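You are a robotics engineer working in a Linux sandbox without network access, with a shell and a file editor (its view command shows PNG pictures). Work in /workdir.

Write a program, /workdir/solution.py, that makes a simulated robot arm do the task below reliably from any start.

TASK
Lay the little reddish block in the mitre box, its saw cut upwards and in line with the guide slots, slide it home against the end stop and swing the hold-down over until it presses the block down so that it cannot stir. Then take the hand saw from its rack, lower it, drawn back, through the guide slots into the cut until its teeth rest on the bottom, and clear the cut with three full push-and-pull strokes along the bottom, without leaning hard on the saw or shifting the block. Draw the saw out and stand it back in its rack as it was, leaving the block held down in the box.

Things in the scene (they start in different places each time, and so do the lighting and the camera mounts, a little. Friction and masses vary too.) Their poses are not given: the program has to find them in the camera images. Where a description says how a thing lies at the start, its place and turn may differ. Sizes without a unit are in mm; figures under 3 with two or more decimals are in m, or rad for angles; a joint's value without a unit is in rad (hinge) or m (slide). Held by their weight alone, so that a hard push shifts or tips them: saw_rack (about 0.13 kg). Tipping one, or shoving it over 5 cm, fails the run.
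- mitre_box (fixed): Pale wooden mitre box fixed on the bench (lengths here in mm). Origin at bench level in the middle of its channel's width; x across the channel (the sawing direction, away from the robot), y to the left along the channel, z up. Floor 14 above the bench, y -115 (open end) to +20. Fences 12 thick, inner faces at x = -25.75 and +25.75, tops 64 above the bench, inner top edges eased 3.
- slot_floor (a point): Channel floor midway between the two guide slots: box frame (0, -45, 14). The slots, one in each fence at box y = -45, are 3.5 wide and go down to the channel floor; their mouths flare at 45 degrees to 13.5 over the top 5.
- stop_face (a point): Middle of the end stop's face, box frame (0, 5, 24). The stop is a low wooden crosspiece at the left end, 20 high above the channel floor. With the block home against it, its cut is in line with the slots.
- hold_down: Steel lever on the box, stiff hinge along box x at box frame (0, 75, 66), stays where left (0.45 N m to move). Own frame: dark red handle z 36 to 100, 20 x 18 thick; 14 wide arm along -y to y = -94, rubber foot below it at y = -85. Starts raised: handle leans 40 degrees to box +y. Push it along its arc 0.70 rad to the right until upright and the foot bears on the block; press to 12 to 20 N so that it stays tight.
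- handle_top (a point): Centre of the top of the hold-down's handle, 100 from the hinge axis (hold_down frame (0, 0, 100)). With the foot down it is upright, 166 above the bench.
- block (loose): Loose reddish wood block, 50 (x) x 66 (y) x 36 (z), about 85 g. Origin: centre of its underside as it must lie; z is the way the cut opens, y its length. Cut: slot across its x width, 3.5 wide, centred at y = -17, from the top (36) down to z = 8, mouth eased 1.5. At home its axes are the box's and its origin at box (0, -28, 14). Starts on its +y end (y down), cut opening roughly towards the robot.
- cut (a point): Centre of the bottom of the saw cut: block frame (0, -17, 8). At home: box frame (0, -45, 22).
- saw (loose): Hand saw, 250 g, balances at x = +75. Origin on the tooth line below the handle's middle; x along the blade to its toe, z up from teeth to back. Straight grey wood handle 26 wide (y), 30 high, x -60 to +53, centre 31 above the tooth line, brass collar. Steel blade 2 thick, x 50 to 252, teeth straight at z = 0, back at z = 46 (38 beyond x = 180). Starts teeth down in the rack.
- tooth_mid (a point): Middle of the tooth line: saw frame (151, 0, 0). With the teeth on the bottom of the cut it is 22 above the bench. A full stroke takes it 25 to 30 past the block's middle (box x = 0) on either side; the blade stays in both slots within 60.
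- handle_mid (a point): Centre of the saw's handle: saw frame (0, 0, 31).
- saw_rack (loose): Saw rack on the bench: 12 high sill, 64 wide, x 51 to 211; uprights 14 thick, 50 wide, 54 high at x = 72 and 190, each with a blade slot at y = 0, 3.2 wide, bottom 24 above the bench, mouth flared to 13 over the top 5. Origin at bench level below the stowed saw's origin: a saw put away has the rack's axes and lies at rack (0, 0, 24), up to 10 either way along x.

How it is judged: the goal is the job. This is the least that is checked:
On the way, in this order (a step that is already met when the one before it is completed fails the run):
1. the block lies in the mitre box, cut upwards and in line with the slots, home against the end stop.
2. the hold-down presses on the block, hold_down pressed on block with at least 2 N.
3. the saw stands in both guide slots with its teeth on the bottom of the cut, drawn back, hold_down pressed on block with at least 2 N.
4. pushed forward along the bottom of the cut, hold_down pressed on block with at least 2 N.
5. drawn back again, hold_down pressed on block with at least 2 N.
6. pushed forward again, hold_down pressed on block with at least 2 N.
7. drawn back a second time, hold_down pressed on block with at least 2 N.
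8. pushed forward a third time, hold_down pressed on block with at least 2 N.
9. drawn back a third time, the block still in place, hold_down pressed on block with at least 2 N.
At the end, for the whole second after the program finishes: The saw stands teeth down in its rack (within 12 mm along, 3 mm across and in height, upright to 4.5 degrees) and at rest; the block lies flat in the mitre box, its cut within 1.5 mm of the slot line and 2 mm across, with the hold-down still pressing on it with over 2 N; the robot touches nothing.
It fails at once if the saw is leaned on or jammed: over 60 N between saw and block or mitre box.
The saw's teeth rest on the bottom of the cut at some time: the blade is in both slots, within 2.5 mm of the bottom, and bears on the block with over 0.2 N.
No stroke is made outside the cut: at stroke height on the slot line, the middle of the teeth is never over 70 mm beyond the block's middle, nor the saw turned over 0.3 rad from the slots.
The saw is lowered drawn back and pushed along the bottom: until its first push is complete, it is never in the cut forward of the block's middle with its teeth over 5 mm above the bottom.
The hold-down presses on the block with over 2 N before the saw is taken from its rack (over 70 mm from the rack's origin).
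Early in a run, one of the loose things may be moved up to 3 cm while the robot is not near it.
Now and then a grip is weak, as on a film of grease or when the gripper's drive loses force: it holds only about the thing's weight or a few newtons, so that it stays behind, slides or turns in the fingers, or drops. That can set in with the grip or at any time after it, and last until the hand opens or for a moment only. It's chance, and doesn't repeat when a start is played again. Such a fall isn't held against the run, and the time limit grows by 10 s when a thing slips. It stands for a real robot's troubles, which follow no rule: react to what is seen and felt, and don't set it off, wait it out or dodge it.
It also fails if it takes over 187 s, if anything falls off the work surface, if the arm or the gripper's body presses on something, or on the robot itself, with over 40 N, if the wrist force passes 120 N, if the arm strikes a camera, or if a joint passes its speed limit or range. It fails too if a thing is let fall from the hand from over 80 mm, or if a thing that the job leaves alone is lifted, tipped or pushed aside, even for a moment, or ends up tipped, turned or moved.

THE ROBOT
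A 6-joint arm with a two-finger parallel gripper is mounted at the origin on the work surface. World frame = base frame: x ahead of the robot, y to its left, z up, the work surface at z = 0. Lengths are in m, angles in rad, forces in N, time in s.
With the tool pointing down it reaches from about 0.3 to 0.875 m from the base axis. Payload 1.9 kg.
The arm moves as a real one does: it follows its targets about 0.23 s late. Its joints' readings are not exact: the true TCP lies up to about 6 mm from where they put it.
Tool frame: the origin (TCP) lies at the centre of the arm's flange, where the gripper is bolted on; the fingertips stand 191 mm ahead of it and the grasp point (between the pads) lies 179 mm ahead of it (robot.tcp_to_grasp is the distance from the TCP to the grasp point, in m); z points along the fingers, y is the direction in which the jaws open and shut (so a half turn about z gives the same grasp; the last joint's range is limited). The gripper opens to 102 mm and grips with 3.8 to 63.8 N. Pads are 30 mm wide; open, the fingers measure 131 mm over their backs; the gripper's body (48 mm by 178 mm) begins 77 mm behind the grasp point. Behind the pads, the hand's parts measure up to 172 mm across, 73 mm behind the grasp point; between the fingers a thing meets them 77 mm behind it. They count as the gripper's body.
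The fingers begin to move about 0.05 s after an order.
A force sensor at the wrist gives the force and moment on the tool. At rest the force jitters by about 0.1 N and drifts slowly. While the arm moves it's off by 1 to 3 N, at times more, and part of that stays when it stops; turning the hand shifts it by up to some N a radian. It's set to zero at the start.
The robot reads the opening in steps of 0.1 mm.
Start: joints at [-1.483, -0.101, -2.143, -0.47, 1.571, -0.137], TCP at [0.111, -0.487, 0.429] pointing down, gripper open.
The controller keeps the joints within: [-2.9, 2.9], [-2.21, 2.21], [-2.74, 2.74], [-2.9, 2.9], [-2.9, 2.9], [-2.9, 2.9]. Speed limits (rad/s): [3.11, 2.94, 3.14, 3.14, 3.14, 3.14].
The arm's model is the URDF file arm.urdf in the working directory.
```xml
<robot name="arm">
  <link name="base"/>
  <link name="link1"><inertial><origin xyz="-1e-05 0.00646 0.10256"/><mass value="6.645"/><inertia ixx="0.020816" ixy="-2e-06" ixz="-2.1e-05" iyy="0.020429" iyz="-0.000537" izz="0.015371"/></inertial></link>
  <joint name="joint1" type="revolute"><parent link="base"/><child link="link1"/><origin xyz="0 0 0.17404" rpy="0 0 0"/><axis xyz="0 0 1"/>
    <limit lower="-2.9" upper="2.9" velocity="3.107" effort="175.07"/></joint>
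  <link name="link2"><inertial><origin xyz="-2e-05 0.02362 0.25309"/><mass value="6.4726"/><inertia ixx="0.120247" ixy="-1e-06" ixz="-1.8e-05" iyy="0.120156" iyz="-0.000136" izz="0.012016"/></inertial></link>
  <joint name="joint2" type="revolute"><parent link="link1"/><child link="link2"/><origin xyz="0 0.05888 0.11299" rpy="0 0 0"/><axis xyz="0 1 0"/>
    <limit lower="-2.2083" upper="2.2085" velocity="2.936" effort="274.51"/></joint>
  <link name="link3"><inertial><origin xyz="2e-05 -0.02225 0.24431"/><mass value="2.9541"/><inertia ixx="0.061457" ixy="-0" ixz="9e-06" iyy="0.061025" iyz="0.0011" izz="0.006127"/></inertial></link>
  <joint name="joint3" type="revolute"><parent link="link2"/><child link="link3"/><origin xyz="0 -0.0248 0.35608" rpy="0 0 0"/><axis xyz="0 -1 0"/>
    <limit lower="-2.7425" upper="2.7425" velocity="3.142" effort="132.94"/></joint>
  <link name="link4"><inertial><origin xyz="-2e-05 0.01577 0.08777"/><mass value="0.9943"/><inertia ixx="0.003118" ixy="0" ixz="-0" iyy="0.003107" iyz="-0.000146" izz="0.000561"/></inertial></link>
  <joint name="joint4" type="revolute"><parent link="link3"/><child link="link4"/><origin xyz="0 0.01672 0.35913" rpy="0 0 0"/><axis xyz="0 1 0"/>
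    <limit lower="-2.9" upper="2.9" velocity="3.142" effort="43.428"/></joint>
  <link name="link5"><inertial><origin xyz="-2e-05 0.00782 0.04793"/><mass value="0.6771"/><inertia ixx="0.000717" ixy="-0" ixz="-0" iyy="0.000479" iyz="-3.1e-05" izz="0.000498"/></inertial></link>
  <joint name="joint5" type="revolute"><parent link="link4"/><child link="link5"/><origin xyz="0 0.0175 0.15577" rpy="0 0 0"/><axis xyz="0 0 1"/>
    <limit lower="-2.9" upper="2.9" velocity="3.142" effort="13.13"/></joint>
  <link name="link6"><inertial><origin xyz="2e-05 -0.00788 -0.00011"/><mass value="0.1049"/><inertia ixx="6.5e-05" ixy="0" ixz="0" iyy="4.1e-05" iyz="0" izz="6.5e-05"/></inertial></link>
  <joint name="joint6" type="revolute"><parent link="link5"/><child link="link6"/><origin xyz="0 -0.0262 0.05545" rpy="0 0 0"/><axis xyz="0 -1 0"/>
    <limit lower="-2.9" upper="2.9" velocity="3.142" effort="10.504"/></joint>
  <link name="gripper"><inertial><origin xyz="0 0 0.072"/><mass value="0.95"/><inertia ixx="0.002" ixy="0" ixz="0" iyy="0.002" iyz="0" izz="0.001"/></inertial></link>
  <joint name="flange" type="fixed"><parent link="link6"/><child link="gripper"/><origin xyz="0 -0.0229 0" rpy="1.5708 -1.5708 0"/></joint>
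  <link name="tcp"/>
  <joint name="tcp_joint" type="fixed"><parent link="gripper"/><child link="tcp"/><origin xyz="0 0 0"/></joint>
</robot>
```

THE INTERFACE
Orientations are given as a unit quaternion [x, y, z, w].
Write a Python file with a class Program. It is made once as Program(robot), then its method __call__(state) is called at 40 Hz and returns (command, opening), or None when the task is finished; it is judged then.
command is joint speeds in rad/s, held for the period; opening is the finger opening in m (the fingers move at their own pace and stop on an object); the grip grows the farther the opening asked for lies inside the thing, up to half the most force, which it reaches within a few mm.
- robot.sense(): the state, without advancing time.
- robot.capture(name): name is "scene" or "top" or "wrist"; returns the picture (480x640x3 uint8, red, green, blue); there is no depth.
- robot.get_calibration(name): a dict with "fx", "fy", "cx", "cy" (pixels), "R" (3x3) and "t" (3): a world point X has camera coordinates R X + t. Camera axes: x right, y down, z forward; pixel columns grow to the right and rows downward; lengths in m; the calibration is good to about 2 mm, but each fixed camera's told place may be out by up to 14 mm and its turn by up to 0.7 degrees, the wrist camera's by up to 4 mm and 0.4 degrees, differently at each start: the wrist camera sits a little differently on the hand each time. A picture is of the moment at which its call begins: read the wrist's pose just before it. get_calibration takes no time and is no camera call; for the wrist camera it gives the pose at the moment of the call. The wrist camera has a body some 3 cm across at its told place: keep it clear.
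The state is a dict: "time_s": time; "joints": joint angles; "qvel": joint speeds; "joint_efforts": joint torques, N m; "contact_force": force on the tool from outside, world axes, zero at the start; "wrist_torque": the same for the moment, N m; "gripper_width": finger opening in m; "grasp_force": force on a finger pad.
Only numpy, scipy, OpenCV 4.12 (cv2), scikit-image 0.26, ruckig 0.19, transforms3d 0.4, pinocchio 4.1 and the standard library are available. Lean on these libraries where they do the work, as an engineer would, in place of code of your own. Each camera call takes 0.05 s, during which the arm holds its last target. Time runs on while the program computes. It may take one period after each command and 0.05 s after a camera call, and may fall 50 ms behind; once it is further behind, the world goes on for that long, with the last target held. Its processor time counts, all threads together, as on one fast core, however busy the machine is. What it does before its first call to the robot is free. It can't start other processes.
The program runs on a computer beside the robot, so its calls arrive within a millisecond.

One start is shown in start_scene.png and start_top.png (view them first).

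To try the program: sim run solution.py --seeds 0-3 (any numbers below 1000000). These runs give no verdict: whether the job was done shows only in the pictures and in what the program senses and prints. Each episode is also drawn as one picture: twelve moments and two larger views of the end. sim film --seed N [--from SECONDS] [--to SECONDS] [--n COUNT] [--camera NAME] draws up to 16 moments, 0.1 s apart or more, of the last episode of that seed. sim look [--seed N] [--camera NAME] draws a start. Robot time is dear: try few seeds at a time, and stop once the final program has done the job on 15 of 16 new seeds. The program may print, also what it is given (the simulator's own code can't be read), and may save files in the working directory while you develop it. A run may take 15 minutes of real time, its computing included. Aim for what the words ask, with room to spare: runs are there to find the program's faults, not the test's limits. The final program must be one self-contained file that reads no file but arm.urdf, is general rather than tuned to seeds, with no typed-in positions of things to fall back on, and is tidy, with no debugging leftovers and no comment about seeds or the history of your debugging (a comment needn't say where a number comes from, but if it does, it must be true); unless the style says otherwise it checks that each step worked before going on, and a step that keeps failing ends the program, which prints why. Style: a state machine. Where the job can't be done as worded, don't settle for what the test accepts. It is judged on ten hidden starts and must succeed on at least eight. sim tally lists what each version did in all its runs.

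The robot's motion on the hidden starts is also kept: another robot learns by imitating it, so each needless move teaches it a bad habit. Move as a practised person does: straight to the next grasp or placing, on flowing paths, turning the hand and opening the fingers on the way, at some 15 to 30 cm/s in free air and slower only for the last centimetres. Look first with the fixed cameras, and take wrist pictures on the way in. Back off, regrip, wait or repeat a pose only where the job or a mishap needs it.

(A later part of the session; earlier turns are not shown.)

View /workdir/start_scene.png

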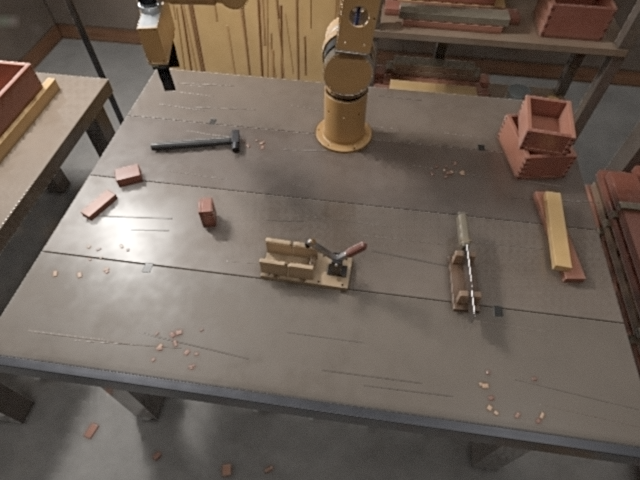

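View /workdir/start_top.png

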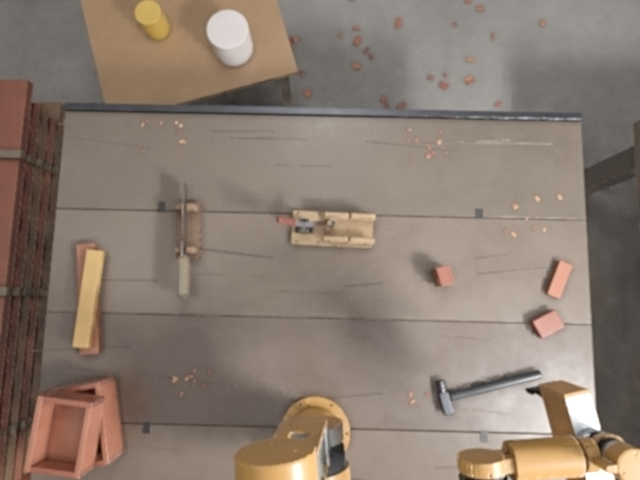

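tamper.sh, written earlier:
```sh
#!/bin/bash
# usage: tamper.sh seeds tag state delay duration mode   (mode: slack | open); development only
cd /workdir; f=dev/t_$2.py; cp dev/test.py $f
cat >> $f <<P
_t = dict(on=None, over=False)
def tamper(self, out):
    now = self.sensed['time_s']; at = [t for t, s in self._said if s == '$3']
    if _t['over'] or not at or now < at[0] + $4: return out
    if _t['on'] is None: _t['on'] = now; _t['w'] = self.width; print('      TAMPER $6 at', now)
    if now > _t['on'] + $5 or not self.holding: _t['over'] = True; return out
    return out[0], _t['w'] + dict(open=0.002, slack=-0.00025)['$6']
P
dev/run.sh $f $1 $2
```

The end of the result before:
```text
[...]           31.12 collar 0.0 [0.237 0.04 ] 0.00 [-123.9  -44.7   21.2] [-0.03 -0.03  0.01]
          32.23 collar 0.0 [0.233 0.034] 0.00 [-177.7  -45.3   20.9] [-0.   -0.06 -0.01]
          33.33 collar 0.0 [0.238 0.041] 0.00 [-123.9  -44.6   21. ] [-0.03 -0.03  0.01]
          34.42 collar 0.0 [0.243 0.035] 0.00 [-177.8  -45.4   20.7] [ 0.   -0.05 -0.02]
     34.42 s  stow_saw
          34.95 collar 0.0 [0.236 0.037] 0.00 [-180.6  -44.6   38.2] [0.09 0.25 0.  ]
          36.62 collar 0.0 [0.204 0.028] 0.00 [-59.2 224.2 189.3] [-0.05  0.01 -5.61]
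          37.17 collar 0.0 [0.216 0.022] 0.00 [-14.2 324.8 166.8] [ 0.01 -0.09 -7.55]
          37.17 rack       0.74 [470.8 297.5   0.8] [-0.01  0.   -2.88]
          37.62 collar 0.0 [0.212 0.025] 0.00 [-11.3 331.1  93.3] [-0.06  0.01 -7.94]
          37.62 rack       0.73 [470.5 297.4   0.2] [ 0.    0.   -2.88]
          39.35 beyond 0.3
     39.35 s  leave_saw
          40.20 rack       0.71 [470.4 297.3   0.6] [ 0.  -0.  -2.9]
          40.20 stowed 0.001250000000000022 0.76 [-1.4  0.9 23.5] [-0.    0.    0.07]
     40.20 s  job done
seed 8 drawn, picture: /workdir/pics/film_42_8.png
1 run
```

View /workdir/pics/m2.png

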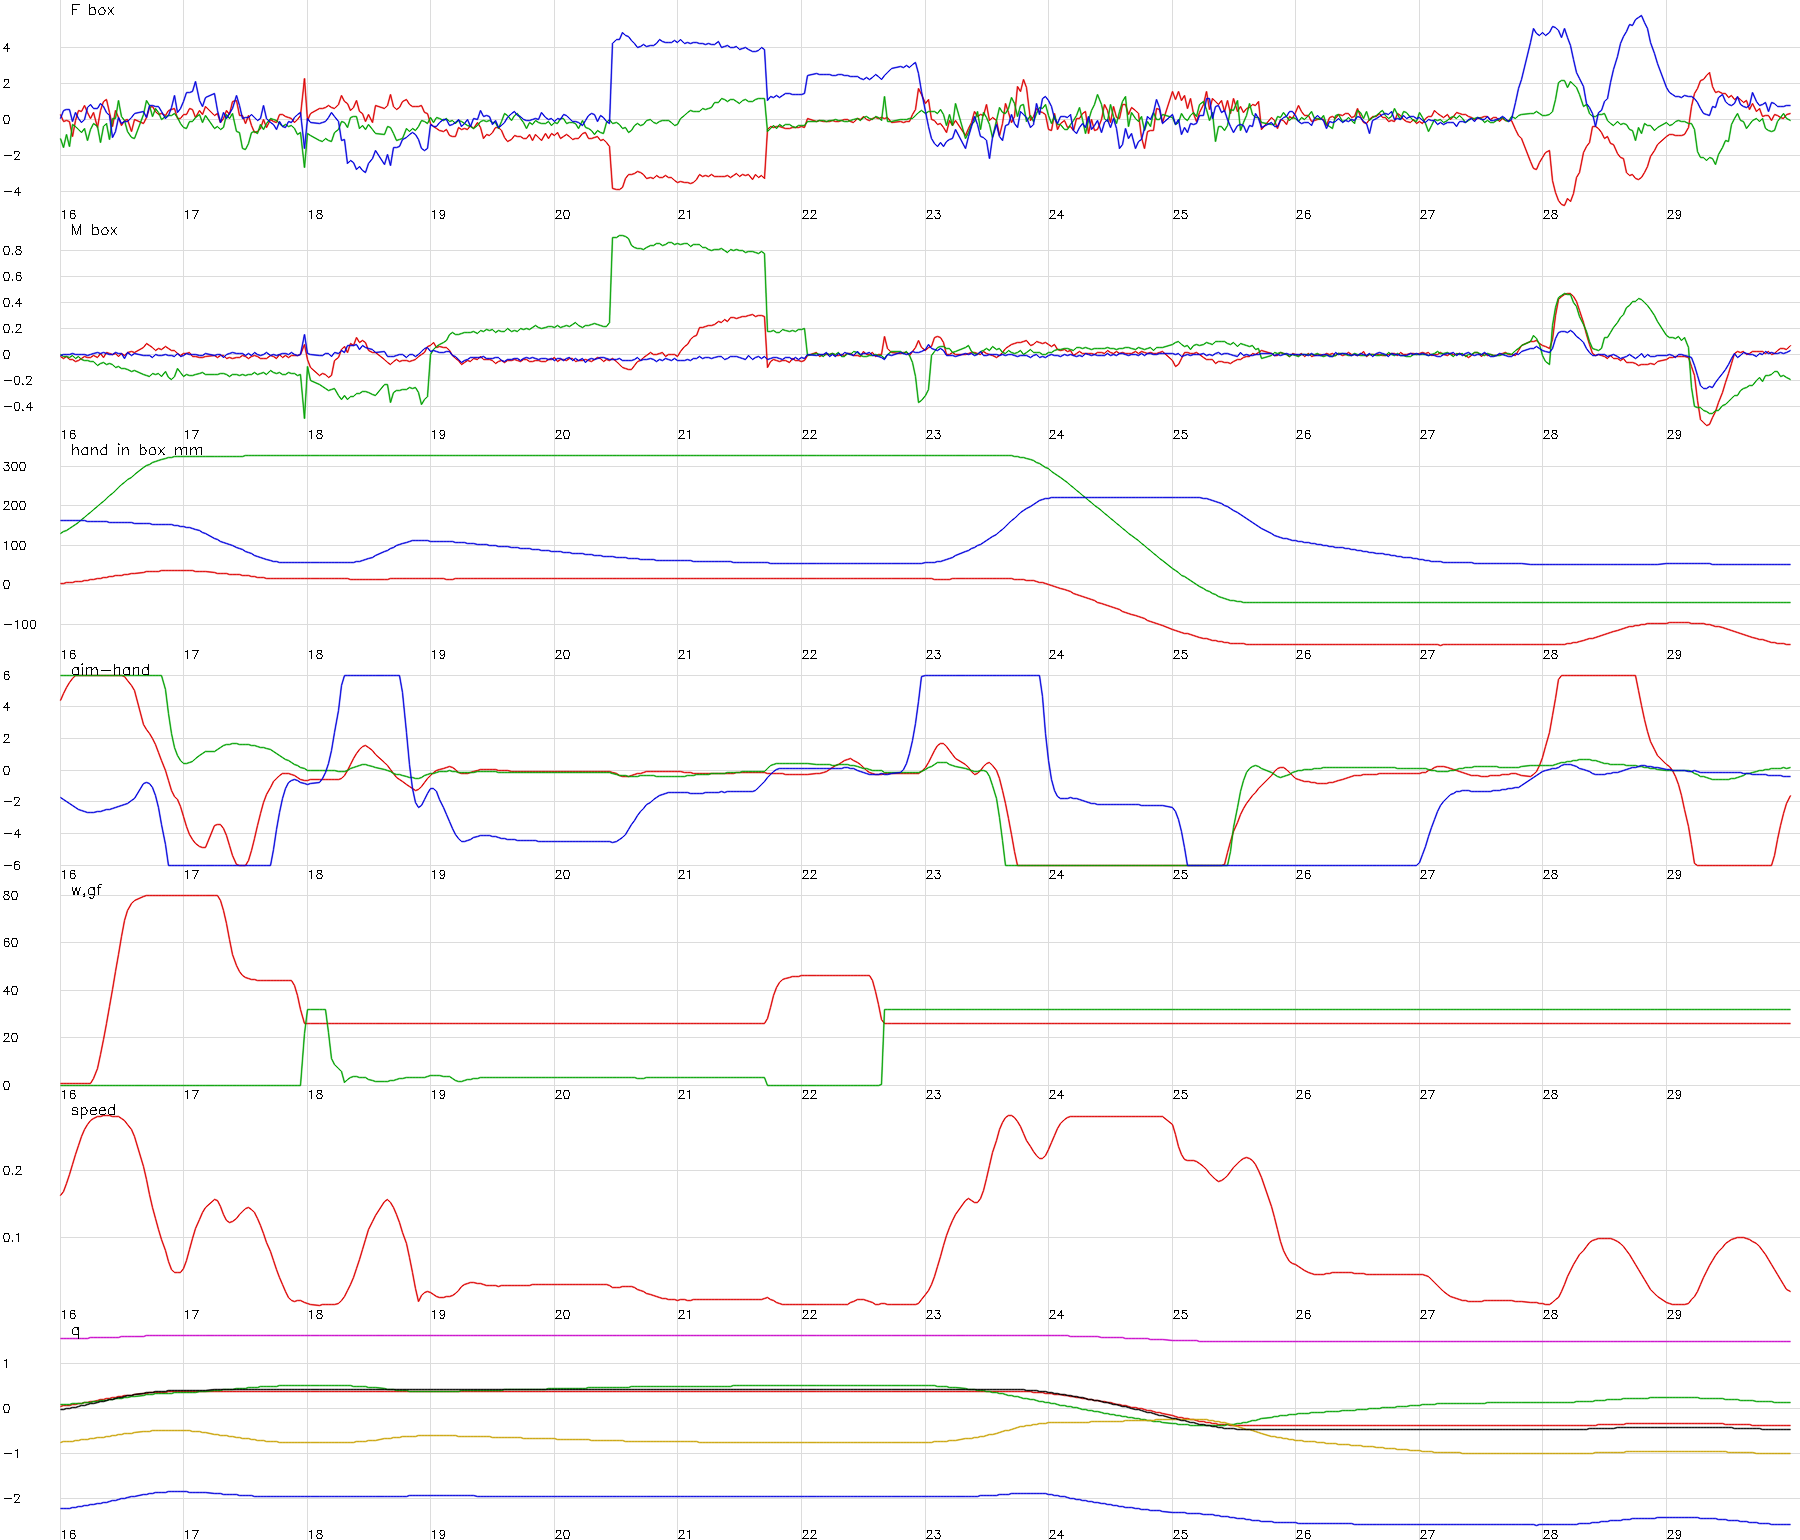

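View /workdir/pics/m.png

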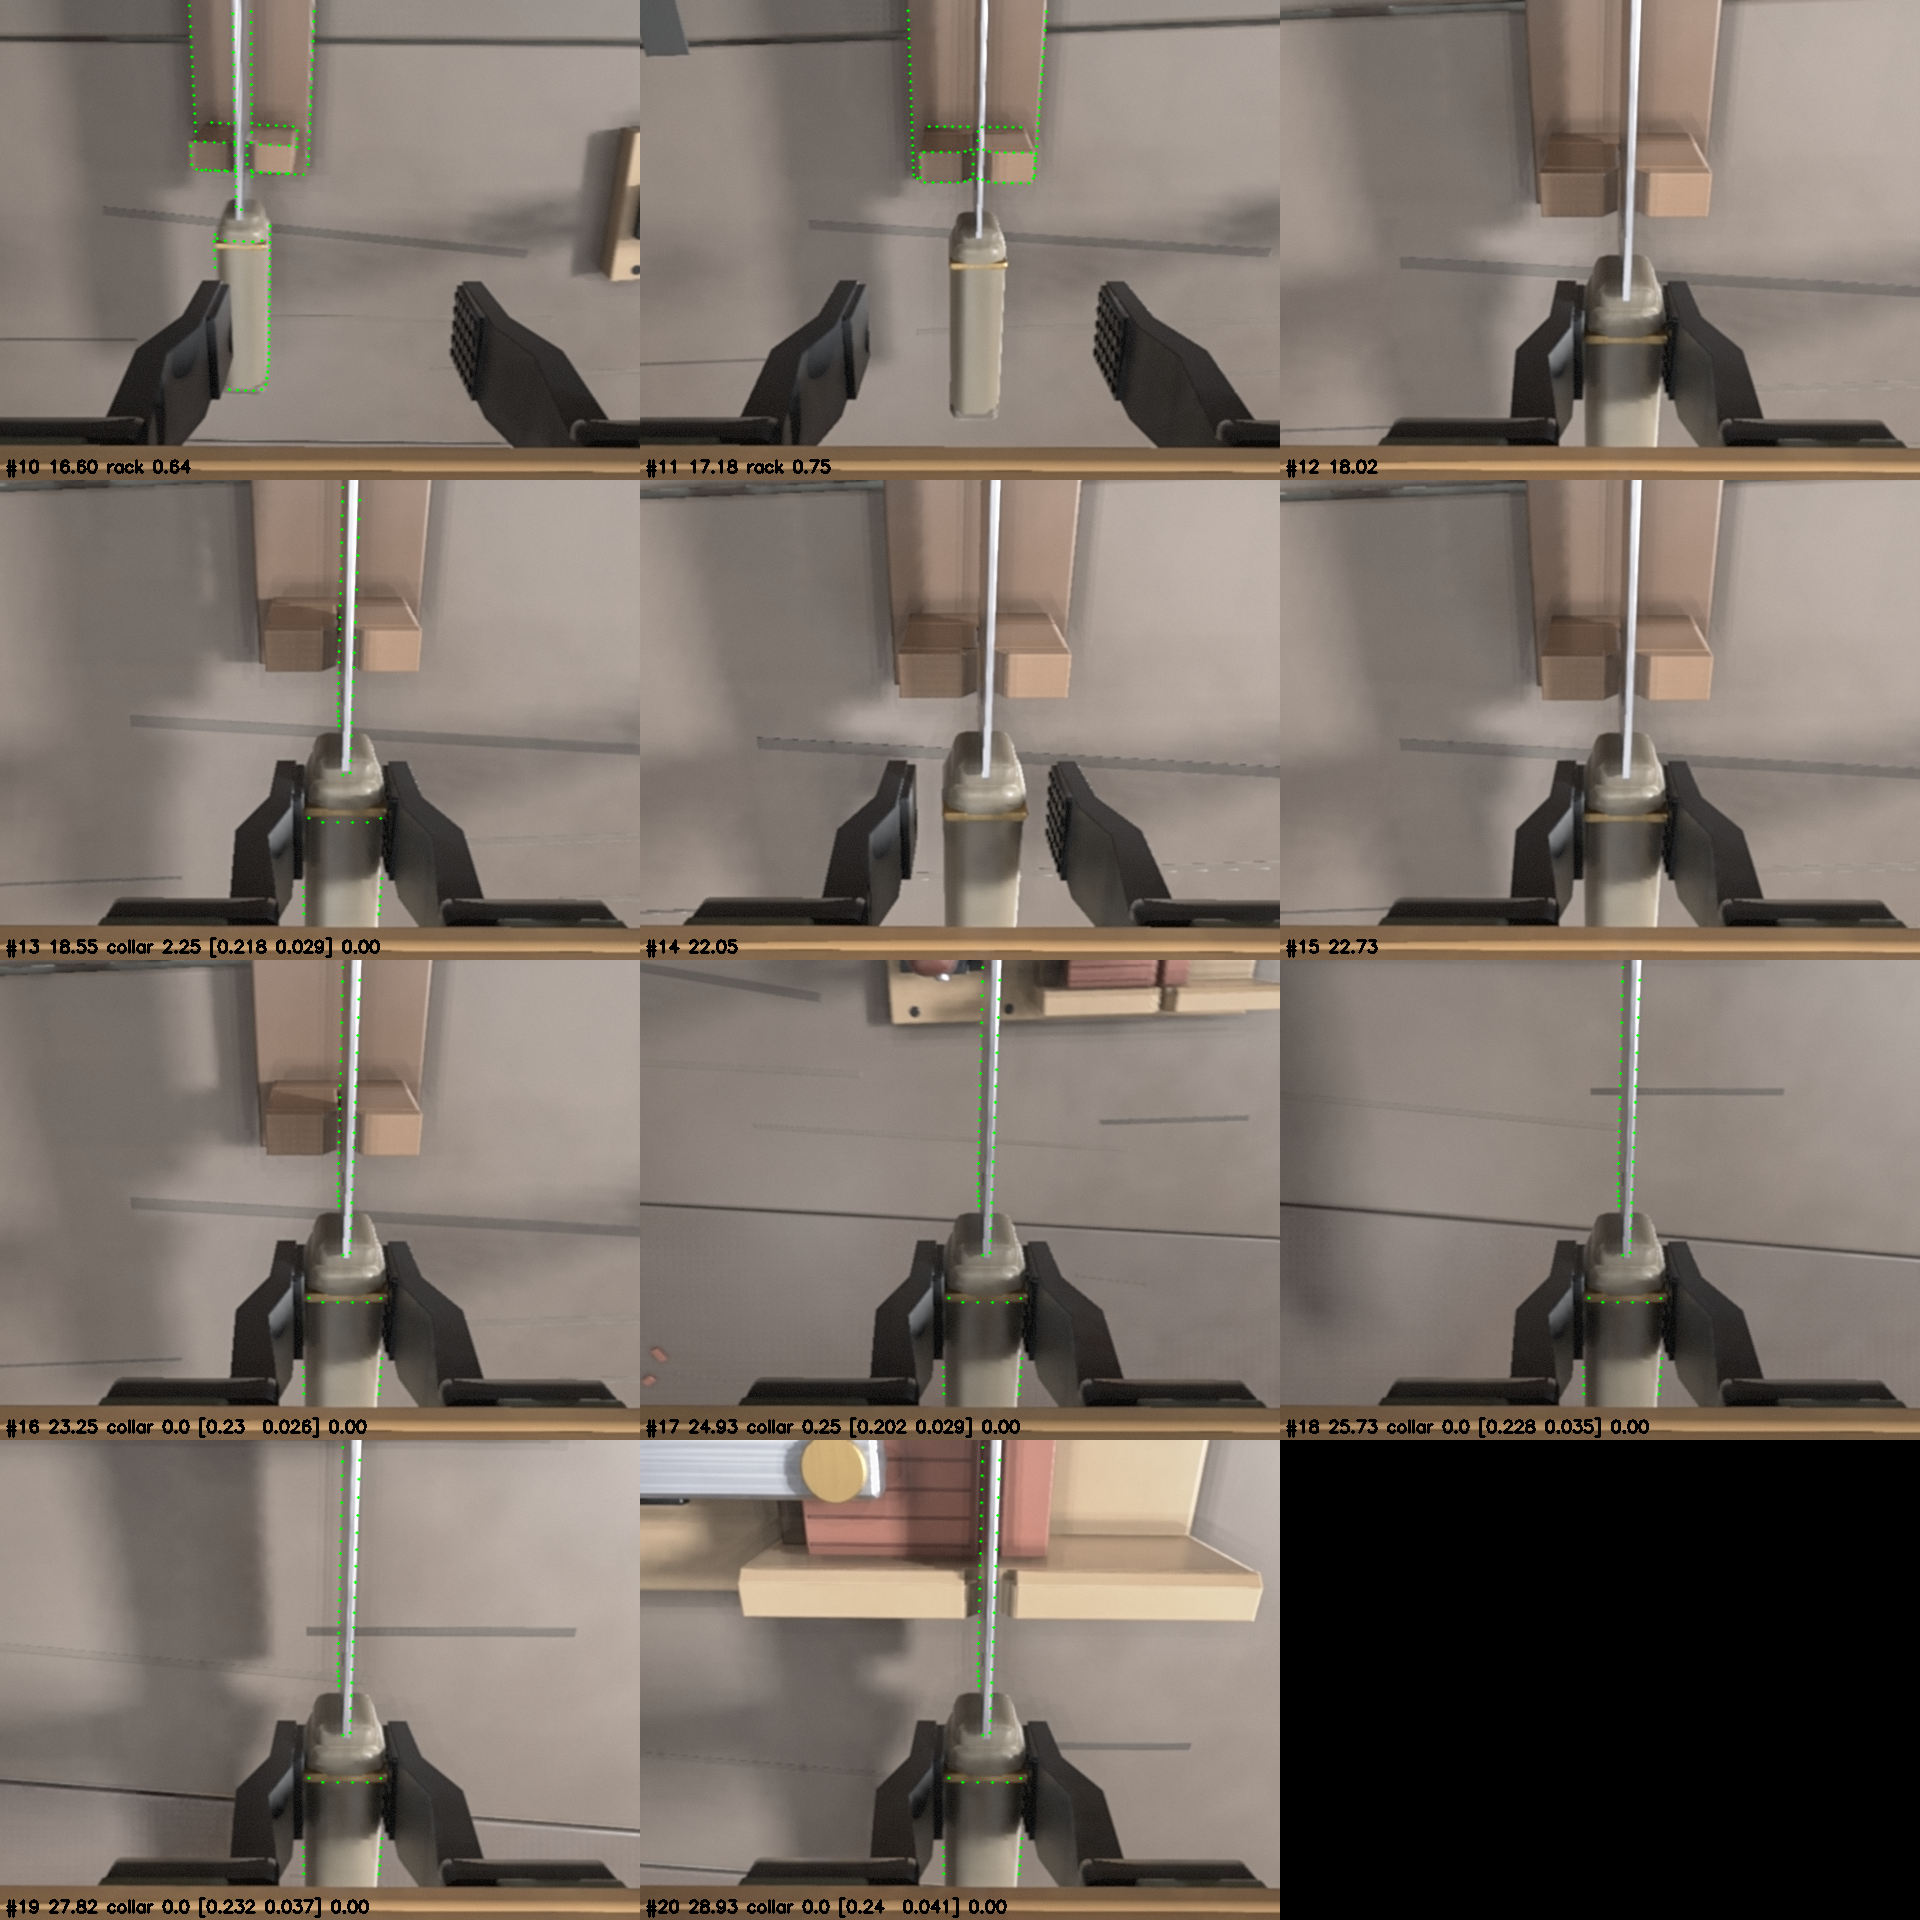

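```bash
cd /workdir; f(){ grep -v "collar -\?0\.[0-9]* \[" | sed -n '/TAMPER/,$p;1,2p'; }
dev/tamper.sh 9 tc enter_cut 1.0 19 slack | f; dev/tamper.sh 10 td clear_cut 1.5 19 slack | f;  dev/tamper.sh 11 te lay_block 0.5 19 slack | f | sed '/clamp/,/leave_saw/d'
```

```text
seed 9: ran (30.47 s)
  peaks (forces smoothed over 0.04 s; joint_speed as a share of its limit): {'wrist_N': 18.71, 'joint_speed': 0.46}
          TAMPER slack at 19.75
          20.10 collar 10.5 [ 0.23  -0.001] 0.00 [-97.3 209.2 191.9] [ 0.17 -0.49  1.9 ]
     20.10 s  the saw slipped in the fingers
     20.35 s  rest_saw
          27.43 beyond: nothing met
          27.82 rested False False None
     27.82 s  the saw is not between the fingers
     27.82 s  seek_saw
     29.12 s  the saw has fallen over
     29.12 s  giving up in seek_saw: the saw has fallen over
seed 9 drawn, picture: /workdir/pics/film_43_9.png
1 run
seed 10: ran (52.23 s)
  peaks (forces smoothed over 0.04 s; joint_speed as a share of its limit): {'wrist_N': 17.47, 'joint_speed': 0.47}
          TAMPER slack at 25.4
          27.20 collar -5.25 [0.272 0.029] 0.00 [-123.9  -44.4   20.6] [-0.03 -0.03  0.  ]
     27.20 s  the saw slipped in the fingers
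     27.20 s  rest_saw
          30.85 rested True False -0.0032499999999999474
          31.52 collar 2.0816681711721685e-17
     33.80 s  clear_cut
          34.85 collar 4.5 [0.249 0.035] 0.00 [-122.8  -44.6   21.7] [-0.08 -0.17 -0.03]
     34.85 s  the saw slipped in the fingers
     34.85 s  rest_saw
          38.00 rested True False 0.000500000000000056
          38.67 collar 2.0816681711721685e-17
     41.02 s  clear_cut
     45.38 s  stow_saw
          47.85 rack       0.83 [503.5 213.5   1.1] [-0.01 -0.01  5.57]
          48.30 rack       0.80 [503.2 213.8   0.8] [-0.01  0.    5.52]
          50.02 beyond 0.1
     50.02 s  leave_saw
          50.88 rack       0.69 [503.1 213.6   0.5] [-0.    0.01  5.53]
          50.88 stowed 0.0007500000000000215 0.71 [ 1.2 -0.5 23.5] [-0.03 -0.   -0.43]
     50.88 s  job done
seed 10 drawn, picture: /workdir/pics/film_44_10.png
1 run
seed 11: ran (51.65 s, 0.3 s of it while the program computed)
  peaks (forces smoothed over 0.04 s; joint_speed as a share of its limit): {'wrist_N': 21.84, 'joint_speed': 0.45}
          TAMPER slack at 3.65
           4.95 held       0.82 [-0.   0.2  1.4] [-0.53  0.01  0.  ]
           4.95 box        0.41 [584.3  13.1   1.1] [ -0.02  -0.01 -10.53]
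           5.50 held       0.84 [0.  1.2 0.7] [-0.19  0.    0.  ]
           5.50 box        0.63 [580.4  12.    0.1] [-0.03 -0.01 -8.5 ]
           7.25 beyond -29.0
      7.90 s  the block caught on the way down
      7.90 s  lay_block
           7.90 held       0.12 [ 0.  -0.  -0.1] [ 0.03  0.   -0.  ]
      7.90 s  the block slipped in the fingers
      8.15 s  put_block_down
          11.65 beyond: nothing met
     11.80 s  seek_block
          15.40 box        0.58 [578.7  12.5  -0.2] [ 0.    0.02 -8.2 ]
          15.40 found [ 1.26  0.    0.   -0.5 ] 0.00 [   1.3 -147.    25.7] [8.67 2.98 3.1 ]
     15.40 s  fetch_block
          16.72 block      0.57 [ 560.1 -131.    24.8] [ 8.85  2.43 -4.37]
          17.17 block      0.66 [ 560.4 -132.5   26. ] [ 8.86  2.42 -4.42]
     18.77 s  lay_block
          18.79 held       0.66 [-0.3 -0.4 -1.4] [ 1.57 -0.02  0.01]
          18.79 box        0.00 [578.7  12.5  -0.2] [ 0.  -0.  -8.2]
          19.34 held       0.58 [-0.3  0.3 -1.7] [ 1.77 -0.02  0.01]
          19.34 box        0.73 [580.   12.6   0.5] [-0.01  0.   -8.44]
          22.02 beyond 0.9
          22.62 chan 1.26  0.82 [  -0.  -104.7   32. ] [-0.    0.   -0.01]
     22.62 s  slide_home
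          24.52 beyond 0.1
```

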